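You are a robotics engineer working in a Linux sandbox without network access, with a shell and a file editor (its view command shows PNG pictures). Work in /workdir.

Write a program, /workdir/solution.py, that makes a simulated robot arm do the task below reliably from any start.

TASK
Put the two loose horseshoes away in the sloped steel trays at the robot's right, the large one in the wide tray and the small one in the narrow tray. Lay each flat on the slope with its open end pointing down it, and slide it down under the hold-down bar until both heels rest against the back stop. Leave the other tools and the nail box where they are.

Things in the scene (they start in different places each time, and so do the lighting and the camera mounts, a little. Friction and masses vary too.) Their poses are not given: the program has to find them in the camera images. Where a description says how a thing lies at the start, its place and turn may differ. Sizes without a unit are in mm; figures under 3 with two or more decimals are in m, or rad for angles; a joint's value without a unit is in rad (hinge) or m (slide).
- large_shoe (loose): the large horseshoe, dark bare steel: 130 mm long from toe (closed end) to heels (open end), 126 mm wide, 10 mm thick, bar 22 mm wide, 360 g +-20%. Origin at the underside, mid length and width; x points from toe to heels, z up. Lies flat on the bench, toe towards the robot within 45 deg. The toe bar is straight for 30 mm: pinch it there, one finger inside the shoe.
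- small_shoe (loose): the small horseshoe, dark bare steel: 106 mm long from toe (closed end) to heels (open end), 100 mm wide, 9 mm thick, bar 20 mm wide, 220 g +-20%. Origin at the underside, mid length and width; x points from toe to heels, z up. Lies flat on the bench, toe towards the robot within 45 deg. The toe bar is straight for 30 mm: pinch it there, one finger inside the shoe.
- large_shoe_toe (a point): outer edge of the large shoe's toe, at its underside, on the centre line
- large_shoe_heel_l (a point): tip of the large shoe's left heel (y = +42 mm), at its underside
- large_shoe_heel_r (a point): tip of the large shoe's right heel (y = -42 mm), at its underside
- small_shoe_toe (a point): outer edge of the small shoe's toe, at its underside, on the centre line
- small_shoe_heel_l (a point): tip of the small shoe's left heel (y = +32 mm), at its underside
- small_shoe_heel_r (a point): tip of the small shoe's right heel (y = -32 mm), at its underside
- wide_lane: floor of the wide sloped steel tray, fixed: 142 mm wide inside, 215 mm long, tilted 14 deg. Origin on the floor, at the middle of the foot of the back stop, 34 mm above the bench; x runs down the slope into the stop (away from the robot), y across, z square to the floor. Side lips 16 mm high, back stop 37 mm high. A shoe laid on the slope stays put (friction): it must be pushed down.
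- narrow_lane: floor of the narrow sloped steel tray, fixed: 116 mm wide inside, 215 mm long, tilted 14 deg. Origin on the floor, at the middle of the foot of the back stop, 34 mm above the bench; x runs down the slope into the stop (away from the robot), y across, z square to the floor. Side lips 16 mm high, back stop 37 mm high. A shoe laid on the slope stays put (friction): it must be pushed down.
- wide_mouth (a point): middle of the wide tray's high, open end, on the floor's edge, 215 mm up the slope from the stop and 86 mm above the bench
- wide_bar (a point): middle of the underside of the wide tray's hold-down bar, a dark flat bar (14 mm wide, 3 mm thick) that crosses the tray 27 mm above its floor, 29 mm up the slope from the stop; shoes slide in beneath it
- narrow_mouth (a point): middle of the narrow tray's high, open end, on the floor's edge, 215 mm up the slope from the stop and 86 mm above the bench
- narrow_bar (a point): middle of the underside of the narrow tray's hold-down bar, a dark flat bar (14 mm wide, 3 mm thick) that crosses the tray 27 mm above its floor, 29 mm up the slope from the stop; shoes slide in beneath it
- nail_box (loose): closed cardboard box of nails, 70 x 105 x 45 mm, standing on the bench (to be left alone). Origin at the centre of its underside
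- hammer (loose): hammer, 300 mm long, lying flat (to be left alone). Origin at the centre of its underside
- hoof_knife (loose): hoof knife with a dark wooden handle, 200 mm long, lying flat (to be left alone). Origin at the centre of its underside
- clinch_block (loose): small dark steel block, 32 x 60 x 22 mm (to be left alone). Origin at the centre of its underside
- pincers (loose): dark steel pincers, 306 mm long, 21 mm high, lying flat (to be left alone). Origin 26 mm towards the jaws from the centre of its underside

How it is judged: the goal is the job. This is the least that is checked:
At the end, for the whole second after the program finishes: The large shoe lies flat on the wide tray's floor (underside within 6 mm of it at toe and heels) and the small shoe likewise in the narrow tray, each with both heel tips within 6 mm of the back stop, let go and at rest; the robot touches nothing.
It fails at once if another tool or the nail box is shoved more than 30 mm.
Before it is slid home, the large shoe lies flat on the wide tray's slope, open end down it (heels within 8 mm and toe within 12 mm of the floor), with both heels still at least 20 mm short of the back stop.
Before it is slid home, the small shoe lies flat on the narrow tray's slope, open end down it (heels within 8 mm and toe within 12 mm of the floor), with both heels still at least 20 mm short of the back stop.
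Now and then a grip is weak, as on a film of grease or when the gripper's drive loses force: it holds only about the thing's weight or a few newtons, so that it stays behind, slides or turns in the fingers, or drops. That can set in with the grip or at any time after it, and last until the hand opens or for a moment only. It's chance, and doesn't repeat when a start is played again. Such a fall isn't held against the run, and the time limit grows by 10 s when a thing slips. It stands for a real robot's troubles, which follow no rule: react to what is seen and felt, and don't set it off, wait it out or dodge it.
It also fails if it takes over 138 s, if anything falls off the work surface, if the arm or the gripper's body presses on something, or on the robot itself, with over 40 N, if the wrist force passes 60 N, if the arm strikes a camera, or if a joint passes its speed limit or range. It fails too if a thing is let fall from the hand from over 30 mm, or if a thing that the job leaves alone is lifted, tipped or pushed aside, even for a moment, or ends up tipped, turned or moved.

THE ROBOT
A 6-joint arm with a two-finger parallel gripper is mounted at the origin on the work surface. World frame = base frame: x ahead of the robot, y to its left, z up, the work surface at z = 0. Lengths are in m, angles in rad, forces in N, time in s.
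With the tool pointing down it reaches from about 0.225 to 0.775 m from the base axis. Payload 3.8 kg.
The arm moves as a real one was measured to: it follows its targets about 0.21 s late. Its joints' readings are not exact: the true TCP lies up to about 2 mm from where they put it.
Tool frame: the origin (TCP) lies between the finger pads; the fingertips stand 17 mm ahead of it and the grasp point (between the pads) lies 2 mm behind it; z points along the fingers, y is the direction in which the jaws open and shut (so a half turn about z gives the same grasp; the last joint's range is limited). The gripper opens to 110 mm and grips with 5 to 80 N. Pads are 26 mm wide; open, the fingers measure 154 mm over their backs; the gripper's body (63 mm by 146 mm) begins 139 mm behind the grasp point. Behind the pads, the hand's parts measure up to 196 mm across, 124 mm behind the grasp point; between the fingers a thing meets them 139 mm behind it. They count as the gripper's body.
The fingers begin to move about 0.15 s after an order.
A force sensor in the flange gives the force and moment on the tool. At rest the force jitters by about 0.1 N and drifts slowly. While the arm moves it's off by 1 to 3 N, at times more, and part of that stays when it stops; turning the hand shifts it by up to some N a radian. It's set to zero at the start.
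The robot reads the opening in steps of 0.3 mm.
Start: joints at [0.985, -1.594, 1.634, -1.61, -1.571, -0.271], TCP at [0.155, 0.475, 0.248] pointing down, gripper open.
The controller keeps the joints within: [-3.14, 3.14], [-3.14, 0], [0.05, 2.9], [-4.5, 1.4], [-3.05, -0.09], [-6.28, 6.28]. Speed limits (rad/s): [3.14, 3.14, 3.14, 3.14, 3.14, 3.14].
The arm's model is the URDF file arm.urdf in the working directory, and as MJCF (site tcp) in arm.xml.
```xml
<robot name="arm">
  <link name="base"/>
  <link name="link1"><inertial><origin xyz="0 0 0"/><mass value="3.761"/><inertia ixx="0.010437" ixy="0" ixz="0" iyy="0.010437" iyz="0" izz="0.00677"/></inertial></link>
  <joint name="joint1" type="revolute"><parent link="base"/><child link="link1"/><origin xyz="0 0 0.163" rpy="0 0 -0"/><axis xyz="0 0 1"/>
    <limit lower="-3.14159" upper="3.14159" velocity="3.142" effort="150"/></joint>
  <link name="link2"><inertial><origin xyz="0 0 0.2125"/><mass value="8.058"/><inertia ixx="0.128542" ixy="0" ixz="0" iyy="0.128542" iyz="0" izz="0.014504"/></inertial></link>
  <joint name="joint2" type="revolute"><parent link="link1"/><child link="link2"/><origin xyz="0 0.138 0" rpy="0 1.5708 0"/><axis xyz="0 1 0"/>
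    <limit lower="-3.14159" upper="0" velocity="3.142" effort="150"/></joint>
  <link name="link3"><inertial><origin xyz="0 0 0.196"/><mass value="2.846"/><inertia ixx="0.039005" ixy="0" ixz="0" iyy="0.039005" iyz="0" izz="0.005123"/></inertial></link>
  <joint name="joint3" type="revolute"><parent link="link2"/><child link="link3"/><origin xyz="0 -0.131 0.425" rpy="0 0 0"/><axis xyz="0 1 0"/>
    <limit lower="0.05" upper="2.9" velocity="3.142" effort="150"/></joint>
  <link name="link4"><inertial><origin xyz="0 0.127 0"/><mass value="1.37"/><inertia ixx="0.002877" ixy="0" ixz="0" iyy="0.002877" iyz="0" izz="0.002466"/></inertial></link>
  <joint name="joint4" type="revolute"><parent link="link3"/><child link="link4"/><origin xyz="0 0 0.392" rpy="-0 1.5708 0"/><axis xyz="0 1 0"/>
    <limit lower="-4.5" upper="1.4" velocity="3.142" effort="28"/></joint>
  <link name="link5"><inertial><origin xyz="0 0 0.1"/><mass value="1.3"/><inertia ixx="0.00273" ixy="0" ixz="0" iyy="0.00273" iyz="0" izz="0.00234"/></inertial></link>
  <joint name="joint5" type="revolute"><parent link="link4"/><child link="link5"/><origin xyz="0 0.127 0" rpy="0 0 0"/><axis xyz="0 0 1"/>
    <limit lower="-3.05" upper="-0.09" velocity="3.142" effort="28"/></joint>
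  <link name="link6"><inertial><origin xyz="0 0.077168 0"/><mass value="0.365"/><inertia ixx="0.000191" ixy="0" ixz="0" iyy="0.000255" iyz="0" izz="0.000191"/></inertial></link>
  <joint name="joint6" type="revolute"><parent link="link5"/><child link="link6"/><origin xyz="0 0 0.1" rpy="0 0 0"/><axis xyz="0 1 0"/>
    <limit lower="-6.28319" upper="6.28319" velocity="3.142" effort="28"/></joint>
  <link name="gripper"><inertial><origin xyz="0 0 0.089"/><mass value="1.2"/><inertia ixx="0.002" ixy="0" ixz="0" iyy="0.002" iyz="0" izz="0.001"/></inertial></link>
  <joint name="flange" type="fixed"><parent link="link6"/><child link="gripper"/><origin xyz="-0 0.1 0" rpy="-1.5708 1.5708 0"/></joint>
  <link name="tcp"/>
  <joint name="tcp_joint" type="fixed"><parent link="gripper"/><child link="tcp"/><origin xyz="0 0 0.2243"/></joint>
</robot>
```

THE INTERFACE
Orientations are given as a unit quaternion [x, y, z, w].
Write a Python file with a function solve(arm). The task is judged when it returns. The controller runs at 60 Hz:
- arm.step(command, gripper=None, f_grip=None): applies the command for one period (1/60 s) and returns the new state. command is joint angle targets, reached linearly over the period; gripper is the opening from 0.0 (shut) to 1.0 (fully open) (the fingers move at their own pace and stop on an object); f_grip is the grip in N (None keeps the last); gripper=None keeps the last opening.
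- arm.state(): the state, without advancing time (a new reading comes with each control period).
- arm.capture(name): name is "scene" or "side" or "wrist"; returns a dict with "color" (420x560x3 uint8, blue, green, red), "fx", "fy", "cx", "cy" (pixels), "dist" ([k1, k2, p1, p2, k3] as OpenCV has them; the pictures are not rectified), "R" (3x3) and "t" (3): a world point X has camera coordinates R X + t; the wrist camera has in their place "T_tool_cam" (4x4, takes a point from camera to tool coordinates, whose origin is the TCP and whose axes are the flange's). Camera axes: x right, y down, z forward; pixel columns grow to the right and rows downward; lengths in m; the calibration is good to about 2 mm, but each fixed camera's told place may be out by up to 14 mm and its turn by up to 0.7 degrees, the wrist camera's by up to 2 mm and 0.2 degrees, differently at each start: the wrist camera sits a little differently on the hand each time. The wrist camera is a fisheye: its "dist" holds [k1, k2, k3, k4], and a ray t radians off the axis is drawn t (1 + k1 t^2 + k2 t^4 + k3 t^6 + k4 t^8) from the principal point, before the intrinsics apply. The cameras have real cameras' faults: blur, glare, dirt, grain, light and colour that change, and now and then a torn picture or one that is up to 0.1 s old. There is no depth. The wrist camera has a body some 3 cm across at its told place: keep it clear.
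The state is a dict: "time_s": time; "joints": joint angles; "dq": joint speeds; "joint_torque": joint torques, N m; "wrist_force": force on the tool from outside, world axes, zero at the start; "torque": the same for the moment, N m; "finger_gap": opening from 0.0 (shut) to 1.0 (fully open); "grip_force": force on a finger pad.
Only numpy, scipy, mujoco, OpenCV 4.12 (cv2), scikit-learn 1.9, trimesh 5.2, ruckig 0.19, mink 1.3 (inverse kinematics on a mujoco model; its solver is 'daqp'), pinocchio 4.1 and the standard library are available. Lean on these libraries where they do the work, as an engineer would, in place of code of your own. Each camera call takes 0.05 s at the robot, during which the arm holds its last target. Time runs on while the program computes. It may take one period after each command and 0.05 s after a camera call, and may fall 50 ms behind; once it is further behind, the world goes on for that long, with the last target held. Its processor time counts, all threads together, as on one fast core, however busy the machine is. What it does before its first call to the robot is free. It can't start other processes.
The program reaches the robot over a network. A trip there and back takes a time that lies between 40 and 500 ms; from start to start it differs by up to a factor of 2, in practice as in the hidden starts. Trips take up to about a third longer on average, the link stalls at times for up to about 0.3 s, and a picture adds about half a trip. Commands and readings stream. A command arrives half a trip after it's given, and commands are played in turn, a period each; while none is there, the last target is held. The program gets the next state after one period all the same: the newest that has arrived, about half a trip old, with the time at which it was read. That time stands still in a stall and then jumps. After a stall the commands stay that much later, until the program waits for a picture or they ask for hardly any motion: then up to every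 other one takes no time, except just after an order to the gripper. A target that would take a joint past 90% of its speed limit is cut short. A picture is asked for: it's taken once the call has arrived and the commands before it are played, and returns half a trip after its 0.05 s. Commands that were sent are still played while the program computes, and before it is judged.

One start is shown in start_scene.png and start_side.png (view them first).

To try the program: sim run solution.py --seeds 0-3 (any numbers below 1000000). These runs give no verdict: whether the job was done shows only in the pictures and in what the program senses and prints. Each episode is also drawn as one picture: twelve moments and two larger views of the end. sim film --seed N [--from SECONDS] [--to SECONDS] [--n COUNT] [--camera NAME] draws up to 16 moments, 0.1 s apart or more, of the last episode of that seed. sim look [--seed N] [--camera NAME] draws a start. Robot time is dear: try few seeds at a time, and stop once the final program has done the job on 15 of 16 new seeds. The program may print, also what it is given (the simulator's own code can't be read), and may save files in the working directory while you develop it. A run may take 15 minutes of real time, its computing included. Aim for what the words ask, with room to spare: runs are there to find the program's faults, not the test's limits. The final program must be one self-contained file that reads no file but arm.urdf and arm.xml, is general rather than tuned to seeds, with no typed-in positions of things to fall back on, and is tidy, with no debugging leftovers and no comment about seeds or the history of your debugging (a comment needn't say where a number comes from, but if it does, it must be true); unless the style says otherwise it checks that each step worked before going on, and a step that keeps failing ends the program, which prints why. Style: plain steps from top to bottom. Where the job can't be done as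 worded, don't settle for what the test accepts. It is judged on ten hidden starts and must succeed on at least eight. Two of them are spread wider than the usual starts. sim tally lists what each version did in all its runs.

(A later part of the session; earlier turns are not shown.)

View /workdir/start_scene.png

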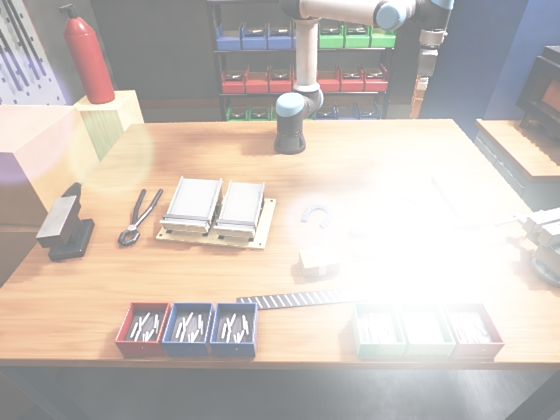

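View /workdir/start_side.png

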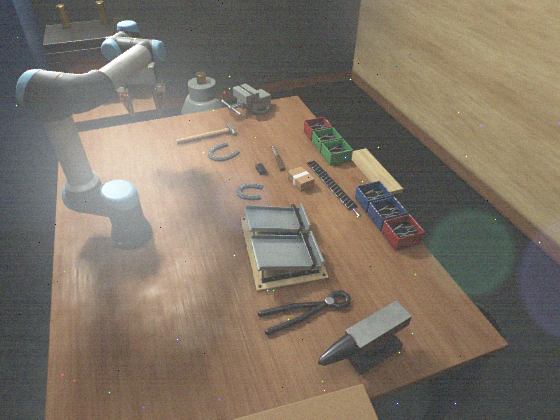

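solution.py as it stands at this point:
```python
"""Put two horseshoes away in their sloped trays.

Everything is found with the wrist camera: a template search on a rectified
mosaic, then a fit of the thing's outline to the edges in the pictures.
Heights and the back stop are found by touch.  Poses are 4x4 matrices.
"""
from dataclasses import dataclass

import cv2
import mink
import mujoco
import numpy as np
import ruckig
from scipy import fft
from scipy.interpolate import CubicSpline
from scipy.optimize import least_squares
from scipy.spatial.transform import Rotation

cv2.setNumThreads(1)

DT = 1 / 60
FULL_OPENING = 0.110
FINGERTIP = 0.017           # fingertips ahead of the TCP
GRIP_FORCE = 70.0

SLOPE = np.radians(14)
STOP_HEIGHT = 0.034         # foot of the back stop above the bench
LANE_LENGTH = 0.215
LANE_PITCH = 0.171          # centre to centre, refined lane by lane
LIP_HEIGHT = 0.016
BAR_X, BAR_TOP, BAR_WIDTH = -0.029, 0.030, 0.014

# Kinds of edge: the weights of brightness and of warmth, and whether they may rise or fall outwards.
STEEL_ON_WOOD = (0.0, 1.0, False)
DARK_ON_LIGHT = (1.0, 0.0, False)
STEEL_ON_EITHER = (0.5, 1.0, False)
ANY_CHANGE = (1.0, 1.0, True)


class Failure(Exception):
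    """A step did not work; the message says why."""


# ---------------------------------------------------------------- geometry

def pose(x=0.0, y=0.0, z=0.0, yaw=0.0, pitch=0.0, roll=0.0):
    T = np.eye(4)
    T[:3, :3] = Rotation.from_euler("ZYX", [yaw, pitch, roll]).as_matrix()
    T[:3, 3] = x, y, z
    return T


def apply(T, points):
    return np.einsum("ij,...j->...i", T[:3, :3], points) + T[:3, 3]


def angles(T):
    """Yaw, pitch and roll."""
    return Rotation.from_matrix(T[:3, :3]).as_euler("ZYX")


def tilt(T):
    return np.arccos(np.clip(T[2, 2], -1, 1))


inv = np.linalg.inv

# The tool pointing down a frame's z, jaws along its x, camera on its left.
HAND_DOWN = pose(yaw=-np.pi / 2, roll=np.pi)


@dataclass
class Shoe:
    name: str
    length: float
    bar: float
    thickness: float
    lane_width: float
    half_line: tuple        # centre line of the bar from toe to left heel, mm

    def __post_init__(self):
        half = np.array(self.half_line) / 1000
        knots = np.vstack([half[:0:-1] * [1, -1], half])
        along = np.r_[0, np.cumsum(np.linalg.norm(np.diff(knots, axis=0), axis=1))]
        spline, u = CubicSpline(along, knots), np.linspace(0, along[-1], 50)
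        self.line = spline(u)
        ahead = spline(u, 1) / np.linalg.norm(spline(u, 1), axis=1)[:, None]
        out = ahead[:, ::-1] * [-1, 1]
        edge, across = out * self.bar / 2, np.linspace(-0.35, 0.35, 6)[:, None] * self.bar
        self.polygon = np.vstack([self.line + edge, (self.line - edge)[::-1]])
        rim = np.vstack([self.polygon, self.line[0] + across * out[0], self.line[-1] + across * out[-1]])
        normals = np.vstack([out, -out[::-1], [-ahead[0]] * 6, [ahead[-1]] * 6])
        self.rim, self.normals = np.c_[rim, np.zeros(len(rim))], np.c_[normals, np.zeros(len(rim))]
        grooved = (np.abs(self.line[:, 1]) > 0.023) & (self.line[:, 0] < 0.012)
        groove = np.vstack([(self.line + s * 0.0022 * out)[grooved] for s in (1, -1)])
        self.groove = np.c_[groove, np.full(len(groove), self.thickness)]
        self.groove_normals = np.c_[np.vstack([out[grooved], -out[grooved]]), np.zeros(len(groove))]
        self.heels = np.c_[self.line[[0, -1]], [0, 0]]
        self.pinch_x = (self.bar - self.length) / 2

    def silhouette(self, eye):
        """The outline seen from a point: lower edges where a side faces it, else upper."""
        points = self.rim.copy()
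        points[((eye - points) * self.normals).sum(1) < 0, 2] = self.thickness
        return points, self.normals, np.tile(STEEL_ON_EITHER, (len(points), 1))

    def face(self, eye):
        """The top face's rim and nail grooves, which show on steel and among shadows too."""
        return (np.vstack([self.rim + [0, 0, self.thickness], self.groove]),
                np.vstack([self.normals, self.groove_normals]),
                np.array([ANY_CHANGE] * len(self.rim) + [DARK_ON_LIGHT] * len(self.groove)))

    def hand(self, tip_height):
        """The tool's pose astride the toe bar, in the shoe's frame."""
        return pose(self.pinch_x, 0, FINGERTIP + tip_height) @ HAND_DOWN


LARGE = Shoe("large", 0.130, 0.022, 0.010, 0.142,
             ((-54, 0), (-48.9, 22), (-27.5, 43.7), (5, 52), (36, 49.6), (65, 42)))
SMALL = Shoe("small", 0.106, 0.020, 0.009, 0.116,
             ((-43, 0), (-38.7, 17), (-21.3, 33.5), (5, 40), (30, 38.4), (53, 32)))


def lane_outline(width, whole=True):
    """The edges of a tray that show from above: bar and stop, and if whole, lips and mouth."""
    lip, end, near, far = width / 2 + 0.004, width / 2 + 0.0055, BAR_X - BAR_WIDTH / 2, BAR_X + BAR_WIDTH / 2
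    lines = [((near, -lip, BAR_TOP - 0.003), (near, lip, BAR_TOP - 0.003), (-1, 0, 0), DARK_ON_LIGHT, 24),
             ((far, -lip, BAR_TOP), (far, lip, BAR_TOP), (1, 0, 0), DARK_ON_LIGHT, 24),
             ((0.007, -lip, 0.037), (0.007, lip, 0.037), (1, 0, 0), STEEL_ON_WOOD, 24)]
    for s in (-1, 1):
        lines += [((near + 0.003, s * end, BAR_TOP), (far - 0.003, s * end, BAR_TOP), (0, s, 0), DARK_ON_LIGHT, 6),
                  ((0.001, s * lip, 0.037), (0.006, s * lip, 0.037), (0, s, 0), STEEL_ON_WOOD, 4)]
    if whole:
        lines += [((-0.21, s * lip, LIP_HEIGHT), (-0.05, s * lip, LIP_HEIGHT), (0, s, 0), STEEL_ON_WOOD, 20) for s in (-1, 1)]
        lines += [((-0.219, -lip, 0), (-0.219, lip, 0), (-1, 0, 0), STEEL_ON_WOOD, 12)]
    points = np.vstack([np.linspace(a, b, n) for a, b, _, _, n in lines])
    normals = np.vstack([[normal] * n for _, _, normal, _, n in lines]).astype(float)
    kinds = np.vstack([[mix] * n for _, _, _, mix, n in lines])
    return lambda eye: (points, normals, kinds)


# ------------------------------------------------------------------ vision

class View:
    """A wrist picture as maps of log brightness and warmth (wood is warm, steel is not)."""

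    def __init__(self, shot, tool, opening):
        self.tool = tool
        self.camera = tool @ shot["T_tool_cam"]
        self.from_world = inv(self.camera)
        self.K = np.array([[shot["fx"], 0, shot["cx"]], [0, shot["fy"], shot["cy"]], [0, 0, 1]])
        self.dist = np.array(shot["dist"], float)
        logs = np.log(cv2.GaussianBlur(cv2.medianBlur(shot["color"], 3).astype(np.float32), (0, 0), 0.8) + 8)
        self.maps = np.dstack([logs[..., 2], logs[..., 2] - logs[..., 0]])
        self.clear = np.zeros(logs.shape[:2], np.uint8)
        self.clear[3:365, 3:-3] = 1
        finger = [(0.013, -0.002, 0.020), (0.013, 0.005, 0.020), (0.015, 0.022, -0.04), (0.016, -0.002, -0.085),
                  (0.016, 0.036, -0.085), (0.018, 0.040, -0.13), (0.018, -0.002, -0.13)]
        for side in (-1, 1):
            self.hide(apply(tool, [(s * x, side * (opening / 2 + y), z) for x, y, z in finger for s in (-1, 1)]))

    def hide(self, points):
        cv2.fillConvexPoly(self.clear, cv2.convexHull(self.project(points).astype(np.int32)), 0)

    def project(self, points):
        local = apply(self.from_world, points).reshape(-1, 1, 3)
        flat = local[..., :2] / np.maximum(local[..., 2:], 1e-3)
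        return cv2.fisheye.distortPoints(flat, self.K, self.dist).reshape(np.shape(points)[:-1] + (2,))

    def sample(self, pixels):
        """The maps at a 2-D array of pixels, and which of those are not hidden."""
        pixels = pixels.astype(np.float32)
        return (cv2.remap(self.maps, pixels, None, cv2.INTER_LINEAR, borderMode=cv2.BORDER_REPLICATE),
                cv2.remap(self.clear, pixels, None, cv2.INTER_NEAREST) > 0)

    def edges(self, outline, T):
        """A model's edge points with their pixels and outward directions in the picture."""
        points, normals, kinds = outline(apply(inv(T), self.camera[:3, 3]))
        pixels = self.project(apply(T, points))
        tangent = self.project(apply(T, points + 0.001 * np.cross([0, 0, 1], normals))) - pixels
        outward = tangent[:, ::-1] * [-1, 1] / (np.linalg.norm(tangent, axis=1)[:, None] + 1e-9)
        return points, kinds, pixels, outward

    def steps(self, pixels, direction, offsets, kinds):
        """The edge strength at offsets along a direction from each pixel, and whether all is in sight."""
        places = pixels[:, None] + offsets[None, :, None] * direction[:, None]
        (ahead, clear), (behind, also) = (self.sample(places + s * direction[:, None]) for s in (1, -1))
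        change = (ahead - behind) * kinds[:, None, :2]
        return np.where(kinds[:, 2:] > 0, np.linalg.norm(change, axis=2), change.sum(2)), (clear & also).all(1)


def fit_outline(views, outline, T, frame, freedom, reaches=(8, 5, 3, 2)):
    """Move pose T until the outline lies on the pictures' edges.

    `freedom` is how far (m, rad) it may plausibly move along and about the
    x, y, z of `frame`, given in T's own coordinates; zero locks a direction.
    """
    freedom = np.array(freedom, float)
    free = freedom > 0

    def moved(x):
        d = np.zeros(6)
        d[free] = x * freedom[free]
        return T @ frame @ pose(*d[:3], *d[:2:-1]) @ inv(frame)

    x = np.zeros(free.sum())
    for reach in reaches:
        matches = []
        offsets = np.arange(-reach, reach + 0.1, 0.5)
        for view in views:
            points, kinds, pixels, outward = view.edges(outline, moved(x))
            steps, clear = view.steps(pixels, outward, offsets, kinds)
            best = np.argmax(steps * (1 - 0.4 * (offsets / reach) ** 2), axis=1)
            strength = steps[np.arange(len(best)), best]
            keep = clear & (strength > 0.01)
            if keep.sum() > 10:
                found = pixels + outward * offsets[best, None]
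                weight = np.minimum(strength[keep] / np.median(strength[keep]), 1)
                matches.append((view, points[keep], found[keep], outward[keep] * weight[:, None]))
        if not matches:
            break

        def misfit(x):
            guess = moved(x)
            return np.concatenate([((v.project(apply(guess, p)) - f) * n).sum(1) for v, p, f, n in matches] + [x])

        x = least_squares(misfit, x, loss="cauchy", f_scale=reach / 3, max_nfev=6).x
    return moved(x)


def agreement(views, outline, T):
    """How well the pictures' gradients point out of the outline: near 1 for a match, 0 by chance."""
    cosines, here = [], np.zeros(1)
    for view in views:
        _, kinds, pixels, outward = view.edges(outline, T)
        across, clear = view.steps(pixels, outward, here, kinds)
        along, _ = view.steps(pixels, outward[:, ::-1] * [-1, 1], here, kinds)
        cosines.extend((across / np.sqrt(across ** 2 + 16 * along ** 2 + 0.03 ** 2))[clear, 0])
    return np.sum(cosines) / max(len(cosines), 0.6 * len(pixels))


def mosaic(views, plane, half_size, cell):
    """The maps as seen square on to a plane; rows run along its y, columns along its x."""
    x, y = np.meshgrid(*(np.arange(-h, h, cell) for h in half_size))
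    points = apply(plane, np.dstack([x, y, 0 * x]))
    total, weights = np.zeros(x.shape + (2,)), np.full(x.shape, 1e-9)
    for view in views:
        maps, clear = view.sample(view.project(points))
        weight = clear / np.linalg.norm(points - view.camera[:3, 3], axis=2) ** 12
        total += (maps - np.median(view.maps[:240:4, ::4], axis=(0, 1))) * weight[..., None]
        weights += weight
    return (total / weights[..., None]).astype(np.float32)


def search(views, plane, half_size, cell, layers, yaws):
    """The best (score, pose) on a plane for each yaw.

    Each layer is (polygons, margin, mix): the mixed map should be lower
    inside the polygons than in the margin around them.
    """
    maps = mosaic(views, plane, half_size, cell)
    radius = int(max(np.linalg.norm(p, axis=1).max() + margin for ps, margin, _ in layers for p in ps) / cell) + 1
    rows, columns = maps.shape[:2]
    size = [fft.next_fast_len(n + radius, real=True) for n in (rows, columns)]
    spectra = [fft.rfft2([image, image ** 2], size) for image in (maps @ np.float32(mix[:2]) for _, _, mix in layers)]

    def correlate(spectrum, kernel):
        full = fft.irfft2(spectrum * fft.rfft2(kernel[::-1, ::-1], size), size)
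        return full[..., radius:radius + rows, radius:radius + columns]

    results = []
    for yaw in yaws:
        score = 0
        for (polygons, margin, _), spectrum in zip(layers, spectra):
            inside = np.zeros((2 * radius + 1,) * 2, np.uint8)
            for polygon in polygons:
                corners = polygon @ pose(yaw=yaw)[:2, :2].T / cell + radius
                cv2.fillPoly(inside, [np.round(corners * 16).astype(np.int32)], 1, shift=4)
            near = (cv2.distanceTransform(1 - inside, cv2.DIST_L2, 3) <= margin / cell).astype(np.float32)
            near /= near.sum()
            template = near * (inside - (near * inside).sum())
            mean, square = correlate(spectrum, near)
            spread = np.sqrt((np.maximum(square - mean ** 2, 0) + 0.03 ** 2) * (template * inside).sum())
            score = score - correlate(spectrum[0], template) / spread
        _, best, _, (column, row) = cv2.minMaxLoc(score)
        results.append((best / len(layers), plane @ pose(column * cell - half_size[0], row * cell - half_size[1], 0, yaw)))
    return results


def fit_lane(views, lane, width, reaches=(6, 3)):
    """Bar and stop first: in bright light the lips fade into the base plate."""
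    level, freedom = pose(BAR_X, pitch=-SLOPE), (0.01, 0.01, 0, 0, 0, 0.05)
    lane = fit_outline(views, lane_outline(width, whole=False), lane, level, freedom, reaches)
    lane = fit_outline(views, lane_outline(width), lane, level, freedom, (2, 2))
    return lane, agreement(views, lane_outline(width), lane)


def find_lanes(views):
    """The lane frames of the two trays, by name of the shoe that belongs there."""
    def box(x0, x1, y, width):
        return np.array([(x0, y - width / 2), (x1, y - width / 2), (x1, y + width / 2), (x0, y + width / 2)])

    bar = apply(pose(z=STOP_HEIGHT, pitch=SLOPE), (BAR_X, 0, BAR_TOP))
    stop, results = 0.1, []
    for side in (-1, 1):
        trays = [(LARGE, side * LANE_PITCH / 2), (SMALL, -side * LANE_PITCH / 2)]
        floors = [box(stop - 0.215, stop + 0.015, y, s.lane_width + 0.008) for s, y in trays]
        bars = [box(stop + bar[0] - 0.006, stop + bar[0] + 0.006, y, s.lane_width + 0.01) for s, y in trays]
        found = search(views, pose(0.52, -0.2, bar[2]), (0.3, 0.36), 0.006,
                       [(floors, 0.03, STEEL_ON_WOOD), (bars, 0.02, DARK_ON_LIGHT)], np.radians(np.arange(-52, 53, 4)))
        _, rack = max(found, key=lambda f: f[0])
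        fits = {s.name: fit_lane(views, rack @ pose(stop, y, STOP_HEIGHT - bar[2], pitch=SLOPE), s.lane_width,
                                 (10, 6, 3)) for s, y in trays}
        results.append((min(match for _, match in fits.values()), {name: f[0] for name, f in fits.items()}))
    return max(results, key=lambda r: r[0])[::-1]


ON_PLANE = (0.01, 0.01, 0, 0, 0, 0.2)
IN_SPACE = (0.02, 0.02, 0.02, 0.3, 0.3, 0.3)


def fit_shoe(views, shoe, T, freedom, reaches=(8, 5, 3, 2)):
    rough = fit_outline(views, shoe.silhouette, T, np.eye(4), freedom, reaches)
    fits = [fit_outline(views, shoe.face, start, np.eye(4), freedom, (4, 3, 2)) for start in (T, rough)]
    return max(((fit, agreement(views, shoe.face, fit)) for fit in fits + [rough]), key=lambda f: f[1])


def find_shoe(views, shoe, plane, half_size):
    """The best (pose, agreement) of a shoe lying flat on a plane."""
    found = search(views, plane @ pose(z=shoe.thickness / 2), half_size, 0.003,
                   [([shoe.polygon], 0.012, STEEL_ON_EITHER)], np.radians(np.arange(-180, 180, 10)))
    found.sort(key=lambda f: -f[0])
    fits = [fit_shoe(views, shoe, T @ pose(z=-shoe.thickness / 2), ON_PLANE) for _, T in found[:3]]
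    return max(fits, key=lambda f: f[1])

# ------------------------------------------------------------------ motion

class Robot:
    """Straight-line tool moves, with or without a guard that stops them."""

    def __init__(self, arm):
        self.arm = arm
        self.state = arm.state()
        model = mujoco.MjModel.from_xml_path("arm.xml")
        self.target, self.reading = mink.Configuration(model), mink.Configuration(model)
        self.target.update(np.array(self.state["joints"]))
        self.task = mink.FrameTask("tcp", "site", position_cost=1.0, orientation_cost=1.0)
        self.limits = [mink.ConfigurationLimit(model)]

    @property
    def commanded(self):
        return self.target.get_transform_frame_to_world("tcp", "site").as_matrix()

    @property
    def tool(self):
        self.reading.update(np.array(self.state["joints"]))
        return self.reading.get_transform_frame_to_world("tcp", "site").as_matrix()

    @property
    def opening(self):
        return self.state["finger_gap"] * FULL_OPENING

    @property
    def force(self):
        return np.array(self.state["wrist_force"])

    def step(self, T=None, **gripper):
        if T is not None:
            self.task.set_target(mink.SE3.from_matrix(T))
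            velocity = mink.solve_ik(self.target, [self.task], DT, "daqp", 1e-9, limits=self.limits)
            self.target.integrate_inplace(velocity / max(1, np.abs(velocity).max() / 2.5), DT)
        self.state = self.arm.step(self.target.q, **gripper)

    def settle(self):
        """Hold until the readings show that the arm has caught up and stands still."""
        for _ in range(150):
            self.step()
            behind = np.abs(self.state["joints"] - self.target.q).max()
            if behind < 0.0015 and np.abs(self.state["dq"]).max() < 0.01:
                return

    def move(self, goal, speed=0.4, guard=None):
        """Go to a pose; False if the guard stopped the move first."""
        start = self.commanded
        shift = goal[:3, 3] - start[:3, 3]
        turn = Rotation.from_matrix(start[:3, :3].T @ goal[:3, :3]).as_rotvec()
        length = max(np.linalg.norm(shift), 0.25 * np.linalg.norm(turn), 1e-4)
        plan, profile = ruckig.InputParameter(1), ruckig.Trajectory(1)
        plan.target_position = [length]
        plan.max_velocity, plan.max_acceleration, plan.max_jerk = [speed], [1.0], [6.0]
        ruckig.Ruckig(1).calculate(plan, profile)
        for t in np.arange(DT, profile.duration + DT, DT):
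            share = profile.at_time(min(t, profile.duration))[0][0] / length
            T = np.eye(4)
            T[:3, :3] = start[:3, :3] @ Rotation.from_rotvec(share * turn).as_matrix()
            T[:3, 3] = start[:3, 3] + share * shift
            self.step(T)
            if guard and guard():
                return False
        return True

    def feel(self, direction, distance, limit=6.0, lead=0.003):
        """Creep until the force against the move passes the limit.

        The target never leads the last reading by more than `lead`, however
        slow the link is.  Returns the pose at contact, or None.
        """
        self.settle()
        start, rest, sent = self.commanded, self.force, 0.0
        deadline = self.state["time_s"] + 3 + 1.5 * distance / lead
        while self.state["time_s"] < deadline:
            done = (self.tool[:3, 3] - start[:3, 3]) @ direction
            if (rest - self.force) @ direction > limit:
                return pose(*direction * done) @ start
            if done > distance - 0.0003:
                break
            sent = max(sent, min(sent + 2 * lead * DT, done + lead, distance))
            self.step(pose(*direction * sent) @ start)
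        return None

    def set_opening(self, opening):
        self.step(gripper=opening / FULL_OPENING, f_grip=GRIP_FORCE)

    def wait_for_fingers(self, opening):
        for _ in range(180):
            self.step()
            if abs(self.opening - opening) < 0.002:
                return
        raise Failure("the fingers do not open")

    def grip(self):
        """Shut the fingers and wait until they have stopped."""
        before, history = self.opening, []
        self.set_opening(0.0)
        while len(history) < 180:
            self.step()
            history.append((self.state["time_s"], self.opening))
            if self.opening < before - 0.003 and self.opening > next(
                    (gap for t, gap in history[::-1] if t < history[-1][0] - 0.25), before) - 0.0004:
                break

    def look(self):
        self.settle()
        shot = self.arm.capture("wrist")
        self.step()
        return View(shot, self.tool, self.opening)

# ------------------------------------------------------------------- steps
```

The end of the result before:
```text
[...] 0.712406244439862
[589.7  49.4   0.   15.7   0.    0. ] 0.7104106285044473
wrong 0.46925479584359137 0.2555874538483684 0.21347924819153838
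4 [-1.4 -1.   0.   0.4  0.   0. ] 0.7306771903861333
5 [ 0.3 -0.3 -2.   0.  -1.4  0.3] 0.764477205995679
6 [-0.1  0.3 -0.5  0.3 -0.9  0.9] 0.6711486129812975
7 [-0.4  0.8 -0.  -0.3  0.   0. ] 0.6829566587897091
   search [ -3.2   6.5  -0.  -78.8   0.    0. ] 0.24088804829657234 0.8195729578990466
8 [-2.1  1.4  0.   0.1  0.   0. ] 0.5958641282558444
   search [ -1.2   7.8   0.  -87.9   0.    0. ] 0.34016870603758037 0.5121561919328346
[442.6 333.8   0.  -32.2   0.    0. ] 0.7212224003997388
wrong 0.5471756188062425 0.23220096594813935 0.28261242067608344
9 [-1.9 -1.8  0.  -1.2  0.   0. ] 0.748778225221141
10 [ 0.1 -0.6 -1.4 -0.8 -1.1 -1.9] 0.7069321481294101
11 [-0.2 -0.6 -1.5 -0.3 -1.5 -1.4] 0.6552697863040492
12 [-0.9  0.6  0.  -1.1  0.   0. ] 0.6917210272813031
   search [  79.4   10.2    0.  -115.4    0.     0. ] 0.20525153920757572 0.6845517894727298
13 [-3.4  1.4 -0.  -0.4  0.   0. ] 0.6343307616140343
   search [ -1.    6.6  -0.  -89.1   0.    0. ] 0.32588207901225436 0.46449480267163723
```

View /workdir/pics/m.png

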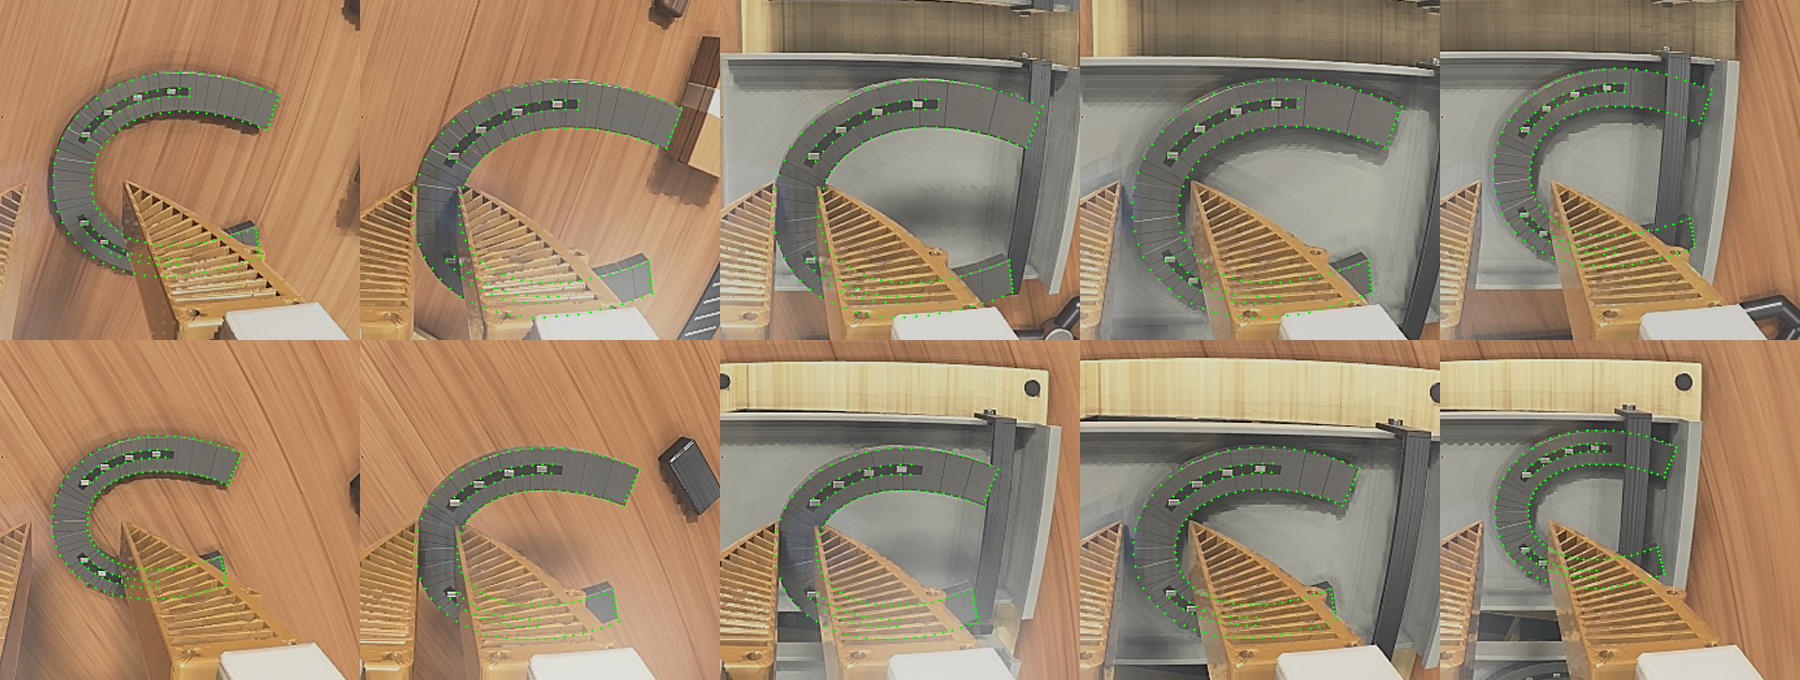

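```bash
cd /workdir; python - <<'EOF'
s=open('solution.py').read()
a=s.index("def find_shoe("); b=s.index("# ------------------------------------------------------------------ motion")
s=s[:a]+'''def find_shoe(views, shoe, plane, half_size, mix, freedom):
    """The best (pose, agreement) of a shoe lying on a plane, or within `freedom` of it."""
    found = search(views, plane @ pose(z=shoe.thickness / 2), half_size, 0.003,
                   [([shoe.polygon], 0.012, mix)], np.radians(np.arange(-180, 180, 10)))
    found.sort(key=lambda f: -f[0])
    fits = [fit_shoe(views, shoe, T @ pose(z=-shoe.thickness / 2), freedom) for _, T in found[:3]]
    return max(fits, key=lambda f: f[1])


'''+s[b:]
a=s.index("    def move("); b=s.index("    def feel(")
s=s[:a]+'''    def move(self, goal, speed=0.45, guard=None):
        """Go to a pose; if the guard fires on the way, brake and return False."""
        start = self.commanded
        shift = goal[:3, 3] - start[:3, 3]
        turn = Rotation.from_matrix(start[:3, :3].T @ goal[:3, :3]).as_rotvec()
        length = max(np.linalg.norm(shift), 0.25 * np.linalg.norm(turn), 1e-4)
        generator, plan, now = ruckig.Ruckig(1, DT), ruckig.InputParameter(1), ruckig.OutputParameter(1)
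        plan.target_position = [length]
        plan.max_velocity, plan.max_acceleration, plan.max_jerk = [speed], [1.0], [6.0]
        moving, stopped = True, False
        while moving:
            moving = generator.update(plan, now) == ruckig.Result.Working
            now.pass_to_input(plan)
            share = min(now.new_position[0] / length, 1)
            T = np.eye(4)
            T[:3, :3] = start[:3, :3] @ Rotation.from_rotvec(share * turn).as_matrix()
            T[:3, 3] = start[:3, 3] + share * shift
            self.step(T)
            if not stopped and guard and guard():
                plan.control_interface, stopped = ruckig.ControlInterface.Velocity, True
        return not stopped

    def shift(self, offset, speed=0.45, guard=None):
        return self.move(pose(*offset) @ self.commanded, speed, guard)

    def force_guard(self, limit):
        rest = self.force
        return lambda: np.linalg.norm(self.force - rest) > limit

'''+s[b:]
s=s.replace("    def set_opening(","    def start_opening(").replace("self.set_opening(","self.start_opening(")
s=s.replace('''    def wait_for_fingers(self, opening):
''','''    def open(self, opening):
        self.start_opening(opening)
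''')
s+='''
UP = np.array([0.0, 0.0, 1.0])
SEEN = 0.5                  # least agreement that counts as a sighting
TIP_CLEARANCE = 0.001       # fingertips above the surface under a shoe
CARRY_HEIGHT = 0.135        # of a shoe's underside: clears the trays' lips
HOVER = 0.06                # above a tray's floor: clears its bar and stop
LAY_GAP = 0.055             # heels short of the stop: clears the bar
HEEL_CORNER = 0.003         # the heels' outer corners stand ahead of their tips
PLAY = 0.012                # opening beyond the bar's width while pushing
ATTEMPTS = 4


def in_lane(lane, shoe, gap, height=0.0):
    """A shoe's pose in a lane with its heels `gap` short of the stop."""
    return lane @ pose(-gap - shoe.length / 2, 0, height)


def travel(robot, goal):
    """Bring the empty hand to a pose, keeping it above everything on the way."""
    safe = 0.15
    robot.shift(UP * max(safe - robot.commanded[2, 3], 0))
    robot.move(pose(z=max(safe - goal[2, 3], 0)) @ goal)
    if goal[2, 3] < safe:
        robot.move(goal)


def survey(robot):
    """Pictures of the whole stretch of bench in front of the robot."""
    views = []
    for y in (0.27, 0.03, -0.21, -0.43):
        travel(robot, pose(0.5, y, 0.3) @ HAND_DOWN)
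        views.append(robot.look())
    return views


def find_everything(robot):
    """The lanes and the shoes' poses, each by the shoe's name."""
    for _ in range(2):
        views = survey(robot)
        lanes, match = find_lanes(views)
        shoes = {s.name: find_shoe(views, s, pose(0.52, 0.18), (0.28, 0.38), STEEL_ON_EITHER, ON_PLANE) for s in (LARGE, SMALL)}
        matches = {"trays": match, **{name + " shoe": found[1] for name, found in shoes.items()}}
        print("survey:", ", ".join(f"{name} {match:.2f}" for name, match in matches.items()))
        if min(matches.values()) > SEEN:
            return lanes, {name: found[0] for name, found in shoes.items()}
    raise Failure("cannot find the " + min(matches, key=matches.get))


def find_again(robot, shoe, lanes, near):
    """The pose of a shoe that was lost near a point, on the bench or on the trays."""
    views = []
    for aside in (-0.06, -0.18):
        travel(robot, pose(near[0], near[1] + aside, 0.22) @ HAND_DOWN)
        views.append(robot.look())
    fits = [find_shoe(views, shoe, pose(*near[:2]), (0.2, 0.22), STEEL_ON_EITHER, IN_SPACE)]
    fits += [find_shoe(views, shoe, lane @ pose(-0.11, 0, 0.006), (0.13, 0.12), DARK_ON_LIGHT, IN_SPACE) for lane in lanes.values()]
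    T, match = max(fits, key=lambda f: f[1])
    print("found again", T[:3, 3], np.degrees(angles(T)), match)
    if match < SEEN:
        raise Failure(f"cannot find the {shoe.name} shoe again")
    return T


def grip_toe(robot, shoe, T):
    """Pinch the toe bar with the fingertips just off the surface under it."""
    robot.start_opening(shoe.bar + 0.024)
    travel(robot, T @ shoe.hand(0.05))
    T, match = fit_shoe([robot.look()], shoe, T, ON_PLANE)
    if match < SEEN:
        raise Failure(f"it is not where it was seen ({match:.2f})")
    robot.move(T @ shoe.hand(0.018), 0.15)
    robot.move(T @ shoe.hand(0.004), 0.04, robot.force_guard(8))
    touch = robot.feel(-T[:3, 2], 0.009, limit=4)
    print("touch", None if touch is None else (inv(T) @ touch)[2, 3] - FINGERTIP, match)
    if touch is not None:
        robot.move(touch @ pose(z=-TIP_CLEARANCE))
    robot.settle()
    robot.grip()
    if abs(robot.opening - shoe.bar + 0.002) > 0.004:
        raise Failure(f"the fingers shut to {robot.opening * 1000:.0f} mm, not on the toe bar")


def check_hold(robot, shoe):
    """The tool's pose in the frame of the held shoe, from a picture."""
    view, nominal = robot.look(), shoe.hand(TIP_CLEARANCE)
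    if robot.opening < shoe.bar / 2:
        raise Failure("it slipped out of the fingers")
    T, match = fit_shoe([view], shoe, view.tool @ inv(nominal), (0.004, 0.004, 0.004, 0.1, 0.1, 0.1))
    error = nominal @ inv(view.tool) @ T
    print("hold", error[:3, 3] * 1000, np.degrees(angles(error)), match, robot.opening, robot.state["grip_force"])
    if match < SEEN or tilt(error) > np.radians(8):
        raise Failure("it turned in the fingers")
    return inv(pose(*error[:2, 3], 0, angles(error)[0])) @ nominal


def carry(robot, shoe, lane):
    """Lift the shoe and bring it above its lane; returns the tool's pose in the shoe's frame."""
    opening, force = robot.opening, robot.state["grip_force"]

    def slipping():
        return abs(robot.opening - opening) > 0.0015

    robot.shift(UP * 0.02, 0.1, slipping)
    hold = check_hold(robot, shoe)
    if not (robot.shift(UP * (CARRY_HEIGHT + FINGERTIP - robot.commanded[2, 3]), 0.3, slipping)
            and robot.move(in_lane(lane, shoe, LAY_GAP, HOVER) @ hold, 0.35, slipping)):
        raise Failure("it slipped on the way")
    return check_hold(robot, shoe)


def lay(robot, shoe, lane, hold):
    """Lower the shoe until it rests on the slope, and let go."""
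    robot.move(in_lane(lane, shoe, LAY_GAP, 0.025) @ hold, 0.15)
    robot.move(in_lane(lane, shoe, LAY_GAP, 0.005) @ hold, 0.05, robot.force_guard(10))
    touch = robot.feel(-lane[:3, 2], 0.012, limit=6)
    if touch is None:
        raise Failure("the tray's floor is not where it was seen")
    height = (inv(lane) @ touch @ inv(hold))[2, 3]
    print("lay", height, robot.opening)
    robot.move(touch @ pose(z=-0.0005))
    robot.settle()
    if robot.opening < shoe.bar / 2:
        raise Failure("it slipped out of the fingers")
    robot.open(shoe.bar + PLAY)
    if height > 0.002:
        touch = robot.feel(-lane[:3, 2], height + 0.004, limit=4)
        if touch is None or (inv(lane) @ touch @ inv(hold))[2, 3] > 0.003:
            raise Failure("the fingers do not reach the tray's floor")
    robot.move(touch @ pose(z=-0.002))
    T, match = fit_shoe([robot.look()], shoe, in_lane(lane, shoe, LAY_GAP), ON_PLANE)
    print("laid", (inv(lane) @ T)[:3, 3], np.degrees(angles(inv(lane) @ T)), match)
    if match < SEEN - 0.1 or abs(angles(inv(lane) @ T)[0]) > np.radians(12):
        raise Failure("it does not lie flat and straight on the slope")


def push_home(robot, shoe, lane):
    """Push the toe with the outer finger until the heels meet the stop."""
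    down, start = lane[:3, 0], robot.commanded
    stroke = LAY_GAP - HEEL_CORNER + PLAY / 2
    robot.shift(down * (stroke - 0.004), 0.03, robot.force_guard(12))
    touch = robot.feel(down, 0.014, limit=8, lead=0.004)
    if touch is None:
        raise Failure("the back stop was not felt")
    short = stroke - (touch[:3, 3] - start[:3, 3]) @ down
    print("push short", short)
    robot.move(pose(*down * -PLAY / 2) @ touch)
    robot.settle()
    robot.shift(lane[:3, 2] * 0.04, 0.2)
    if short > 0.005:
        raise Failure(f"it stuck {short * 1000:.0f} mm short of the stop")


def check_seated(robot, shoe, lane):
    """Look at the shoe and its tray with the fingers out of the way."""
    robot.move(in_lane(lane, shoe, 0) @ pose(0.03, -0.075) @ shoe.hand(0.075))
    for _ in range(2):
        view = robot.look()
        seen, _ = fit_lane([view], lane, shoe.lane_width, (4, 3))
        T, match = fit_shoe([view], shoe, in_lane(seen, shoe, HEEL_CORNER), ON_PLANE)
        gaps = -apply(inv(seen) @ T, shoe.heels)[:, 0] * 1000
        print(f"{shoe.name} shoe: heel tips {gaps[0]:.1f} and {gaps[1]:.1f} mm from the stop, agreement {match:.2f}")
        if match > SEEN - 0.1 and gaps.max() < 6:
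            return
    raise Failure("it is not seen against the stop")


def let_go(robot, shoe):
    """After a failed step: open the fingers and withdraw them."""
    robot.settle()
    robot.open(shoe.bar + 0.024)
    robot.move(robot.commanded @ pose(z=-0.03), 0.15)


def put_away(robot, shoe, T, lanes):
    lane = lanes[shoe.name]
    for attempt in range(ATTEMPTS):
        if attempt:
            T = find_again(robot, shoe, lanes, (robot.commanded @ inv(shoe.hand(0)))[:3, 3])
        try:
            grip_toe(robot, shoe, T)
            hold = carry(robot, shoe, lane)
            lay(robot, shoe, lane, hold)
            push_home(robot, shoe, lane)
            check_seated(robot, shoe, lane)
            return
        except Failure as why:
            print(f"{shoe.name} shoe, attempt {attempt + 1}: {why}")
            let_go(robot, shoe)
    raise Failure(f"the {shoe.name} shoe is not put away after {ATTEMPTS} attempts")


def solve(arm):
    robot = Robot(arm)
    try:
        lanes, poses = find_everything(robot)
        put_away(robot, LARGE, poses["large"], lanes)
        put_away(robot, SMALL, poses["small"], lanes)
        print("Both shoes are put away.")
    except Failure as why:
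        print("Stopped:", why)
    robot.settle()
'''
open('solution.py','w').write(s)
EOF
cat solution.py dev/harness.py > dev/try.py; time sim run dev/try.py --seeds 3-6
```

```text
seed 3: ran (47.38 s, 1.44 s of it while the program computed)
  peaks (forces smoothed over 0.04 s; joint_speed as a share of its limit): {'wrist_N': 31.07, 'joint_speed': 0.48}
  printed:
    10.0 survey: trays 0.58, large shoe 0.75, small shoe 0.73
    18.1 touch -0.0005590040583602456 0.7089809623269464
    21.4 hold [-0.7982  0.6617  0.0521] [ 2.3994 -0.4215  1.6963] 0.7296651691193278 0.01922660633484163 63.251703672576696
    25.9 hold [-0.6122 -0.888  -2.9495] [ 3.5191 -0.6221 -0.987 ] 0.6623750681588911 0.01922660633484163 63.21904293028638
    29.2 lay -0.0010355412666743329 0.01922660633484163
    31.7 laid [-0.1198  0.002   0.    ] [-1.8295  0.      0.    ] 0.6605200316205292
    35.1 push short 0.0017000632945259053
    38.8 large shoe: heel tips 6.3 and 2.4 mm from the stop, agreement 0.61
    39.3 large shoe: heel tips 6.2 and 2.5 mm from the stop, agreement 0.61
    39.3 large shoe, attempt 1: it is not seen against the stop
    45.0 found again [ 0.5803 -0.3278  0.0638] [135.5268   4.2135   7.9525] 0.383917362237958
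    45.0 Stopped: cannot find the large shoe again
    log 1820792
seed 4: ran (71.58 s, 0.92 s of it while the program computed)
  peaks (forces smoothed over 0.04 s; joint_speed as a share of its limit): {'wrist_N': 31.78, 'joint_speed': 0.37}
  printed:
    10.5 survey: trays 0.82, large shoe 0.73, small shoe 0.74
    18.6 touch -0.0006931303809792171 0.7026036570893452
    22.1 hold [-0.6192  1.0398 -2.0469] [ 1.7385 -0.9249  1.4925] 0.7314219593572701 0.01922660633484163 63.9159667538479
    26.3 hold [-0.8482  1.5415 -0.8721] [ 1.5154 -0.4122  1.7364] 0.6758255728070952 0.01922660633484163 63.90412589069456
    29.7 lay -0.0008631602792444348 0.01922660633484163
    32.4 laid [-0.1202  0.0002  0.    ] [-0.5889  0.      0.    ] 0.581703481206731
    36.3 push short -0.0005632392049031848
    40.2 large shoe: heel tips 1.7 and 1.9 mm from the stop, agreement 0.62
    48.3 touch -0.0007341428230387796 0.7073387807576095
    51.8 hold [-1.068   1.9733 -1.3317] [ 4.503  -1.2684  1.1175] 0.7326449410508759 0.017569140271493214 62.83204166815267
    56.2 hold [-0.5662  2.1716  0.8075] [ 3.084  -2.2805 -0.8061] 0.64200456736556 0.017569140271493214 62.806438928382704
    59.6 lay -0.0010038321239597726 0.017569140271493214
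    62.2 laid [-0.109   0.0005  0.    ] [ 0.5121  0.     -0.    ] 0.6020183162611564
    66.1 push short -0.00018825005144575135
    69.8 small shoe: heel tips 4.2 and 2.5 mm from the stop, agreement 0.58
    69.8 Both shoes are put away.
    log 1827021
seed 5: ran (104.55 s, 2.57 s of it while the program computed)
  peaks (forces smoothed over 0.04 s; joint_speed as a share of its limit): {'wrist_N': 37.99, 'joint_speed': 0.37}
  printed:
    10.9 survey: trays 0.63, large shoe 0.73, small shoe 0.72
    19.7 touch -0.0005887534651930065 0.71058566079549
    23.5 hold [-0.2145  1.8267 -1.3738] [ 2.2777 -0.6382  1.7942] 0.7523950231946657 0.01922660633484163 63.75982190016657
    27.8 hold [ 0.1887  0.1075 -4.2313] [ 3.0142 -0.1611 -1.8506] 0.7542294041345955 0.01922660633484163 63.73272747499868
    31.3 lay -0.0008737681113902586 0.01922660633484163
    34.3 laid [-0.1204  0.0022 -0.    ] [-1.4222  0.      0.    ] 0.668735814870233
    38.5 push short 0.00018656764939198323
    42.4 large shoe: heel tips 4.8 and 1.5 mm from the stop, agreement 0.59
    49.6 touch -0.0006886475608994108 0.719457130578546
    53.4 small shoe, attempt 1: it slipped out of the fingers
    60.2 found again [ 0.5951  0.1159 -0.0028] [ 7.3235 -0.0567 -0.3473] 0.7560811747872286
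    67.0 touch 0.001672968228899615 0.7366338029565476
    68.9 small shoe, attempt 2: the fingers shut to 12 mm, not on the toe bar
    75.7 found again [ 0.5946  0.1182 -0.0032] [10.5255  0.3534 -0.0222] 0.7573062206422905
    82.4 touch 0.0017079080932449406 0.7449085443242769
    84.3 small shoe, attempt 3: the fingers shut to 12 mm, not on the toe bar
    91.2 found again [ 0.5941  0.1204 -0.003 ] [13.8405  0.9875 -0.1202] 0.7476958743084239
    98.9 touch 0.0011002689617352207 0.7335354937716161
    100.8 small shoe, attempt 4: the fingers shut to 12 mm, not on the toe bar
    102.1 Stopped: the small shoe is not put away after 4 attempts
    log 1834441
seed 6: ran (92.21 s, 1.56 s of it while the program computed)
  peaks (forces smoothed over 0.04 s; joint_speed as a share of its limit): {'wrist_N': 34.81, 'joint_speed': 0.41}
  printed:
    9.6 survey: trays 0.75, large shoe 0.70, small shoe 0.71
    17.0 touch -0.0007240670449683122 0.6472570326796562
    20.1 hold [-0.1098  0.5941  0.6146] [ 1.9278 -0.4107  1.7366] 0.7032473437131052 0.01922660633484163 64.11832782905549
    23.5 hold [ 0.9653  0.3317 -1.6111] [ 1.7618 -2.2562  1.409 ] 0.6381724283098454 0.01922660633484163 64.10266090650111
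    26.8 lay -0.0013519194144770187 0.01922660633484163
    29.1 laid [-0.121   0.0003  0.    ] [-0.717  0.     0.   ] 0.5251579955047839
    32.7 push short -0.0004337149882121874
    36.1 large shoe: heel tips 3.1 and 2.3 mm from the stop, agreement 0.53
    43.1 touch -0.0006192236590751125 0.7161966053925295
    46.3 small shoe, attempt 1: it slipped out of the fingers
    52.1 found again [0.5084 0.3368 0.002 ] [0.5985 2.2036 0.1499] 0.7138020302467374
    59.5 touch -0.004641098642910738 0.7093637946724972
    60.9 small shoe, attempt 2: the fingers shut to 12 mm, not on the toe bar
    66.7 found again [0.5082 0.3385 0.0021] [ 3.0521  1.3392 -1.1756] 0.7141001086306072
    73.6 touch -0.004161697032044328 0.7312902868994592
    75.1 small shoe, attempt 3: the fingers shut to 12 mm, not on the toe bar
    80.9 found again [ 0.5079  0.3394 -0.0015] [ 3.8558  1.3307 -1.118 ] 0.7000221044425854
    87.3 touch -0.0006595103724075374 0.7081154798853735
    88.9 small shoe, attempt 4: the fingers shut to 12 mm, not on the toe bar
    90.1 Stopped: the small shoe is not put away after 4 attempts
    log 1831662
seed 3 drawn, picture: /workdir/pics/film_7_3.png
seed 4 drawn, picture: /workdir/pics/film_7_4.png
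seed 5 drawn, picture: /workdir/pics/film_7_5.png
seed 6 drawn, picture: /workdir/pics/film_7_6.png
4 run

real	4m33.916s
user	0m0.069s
sys	0m0.028s
```

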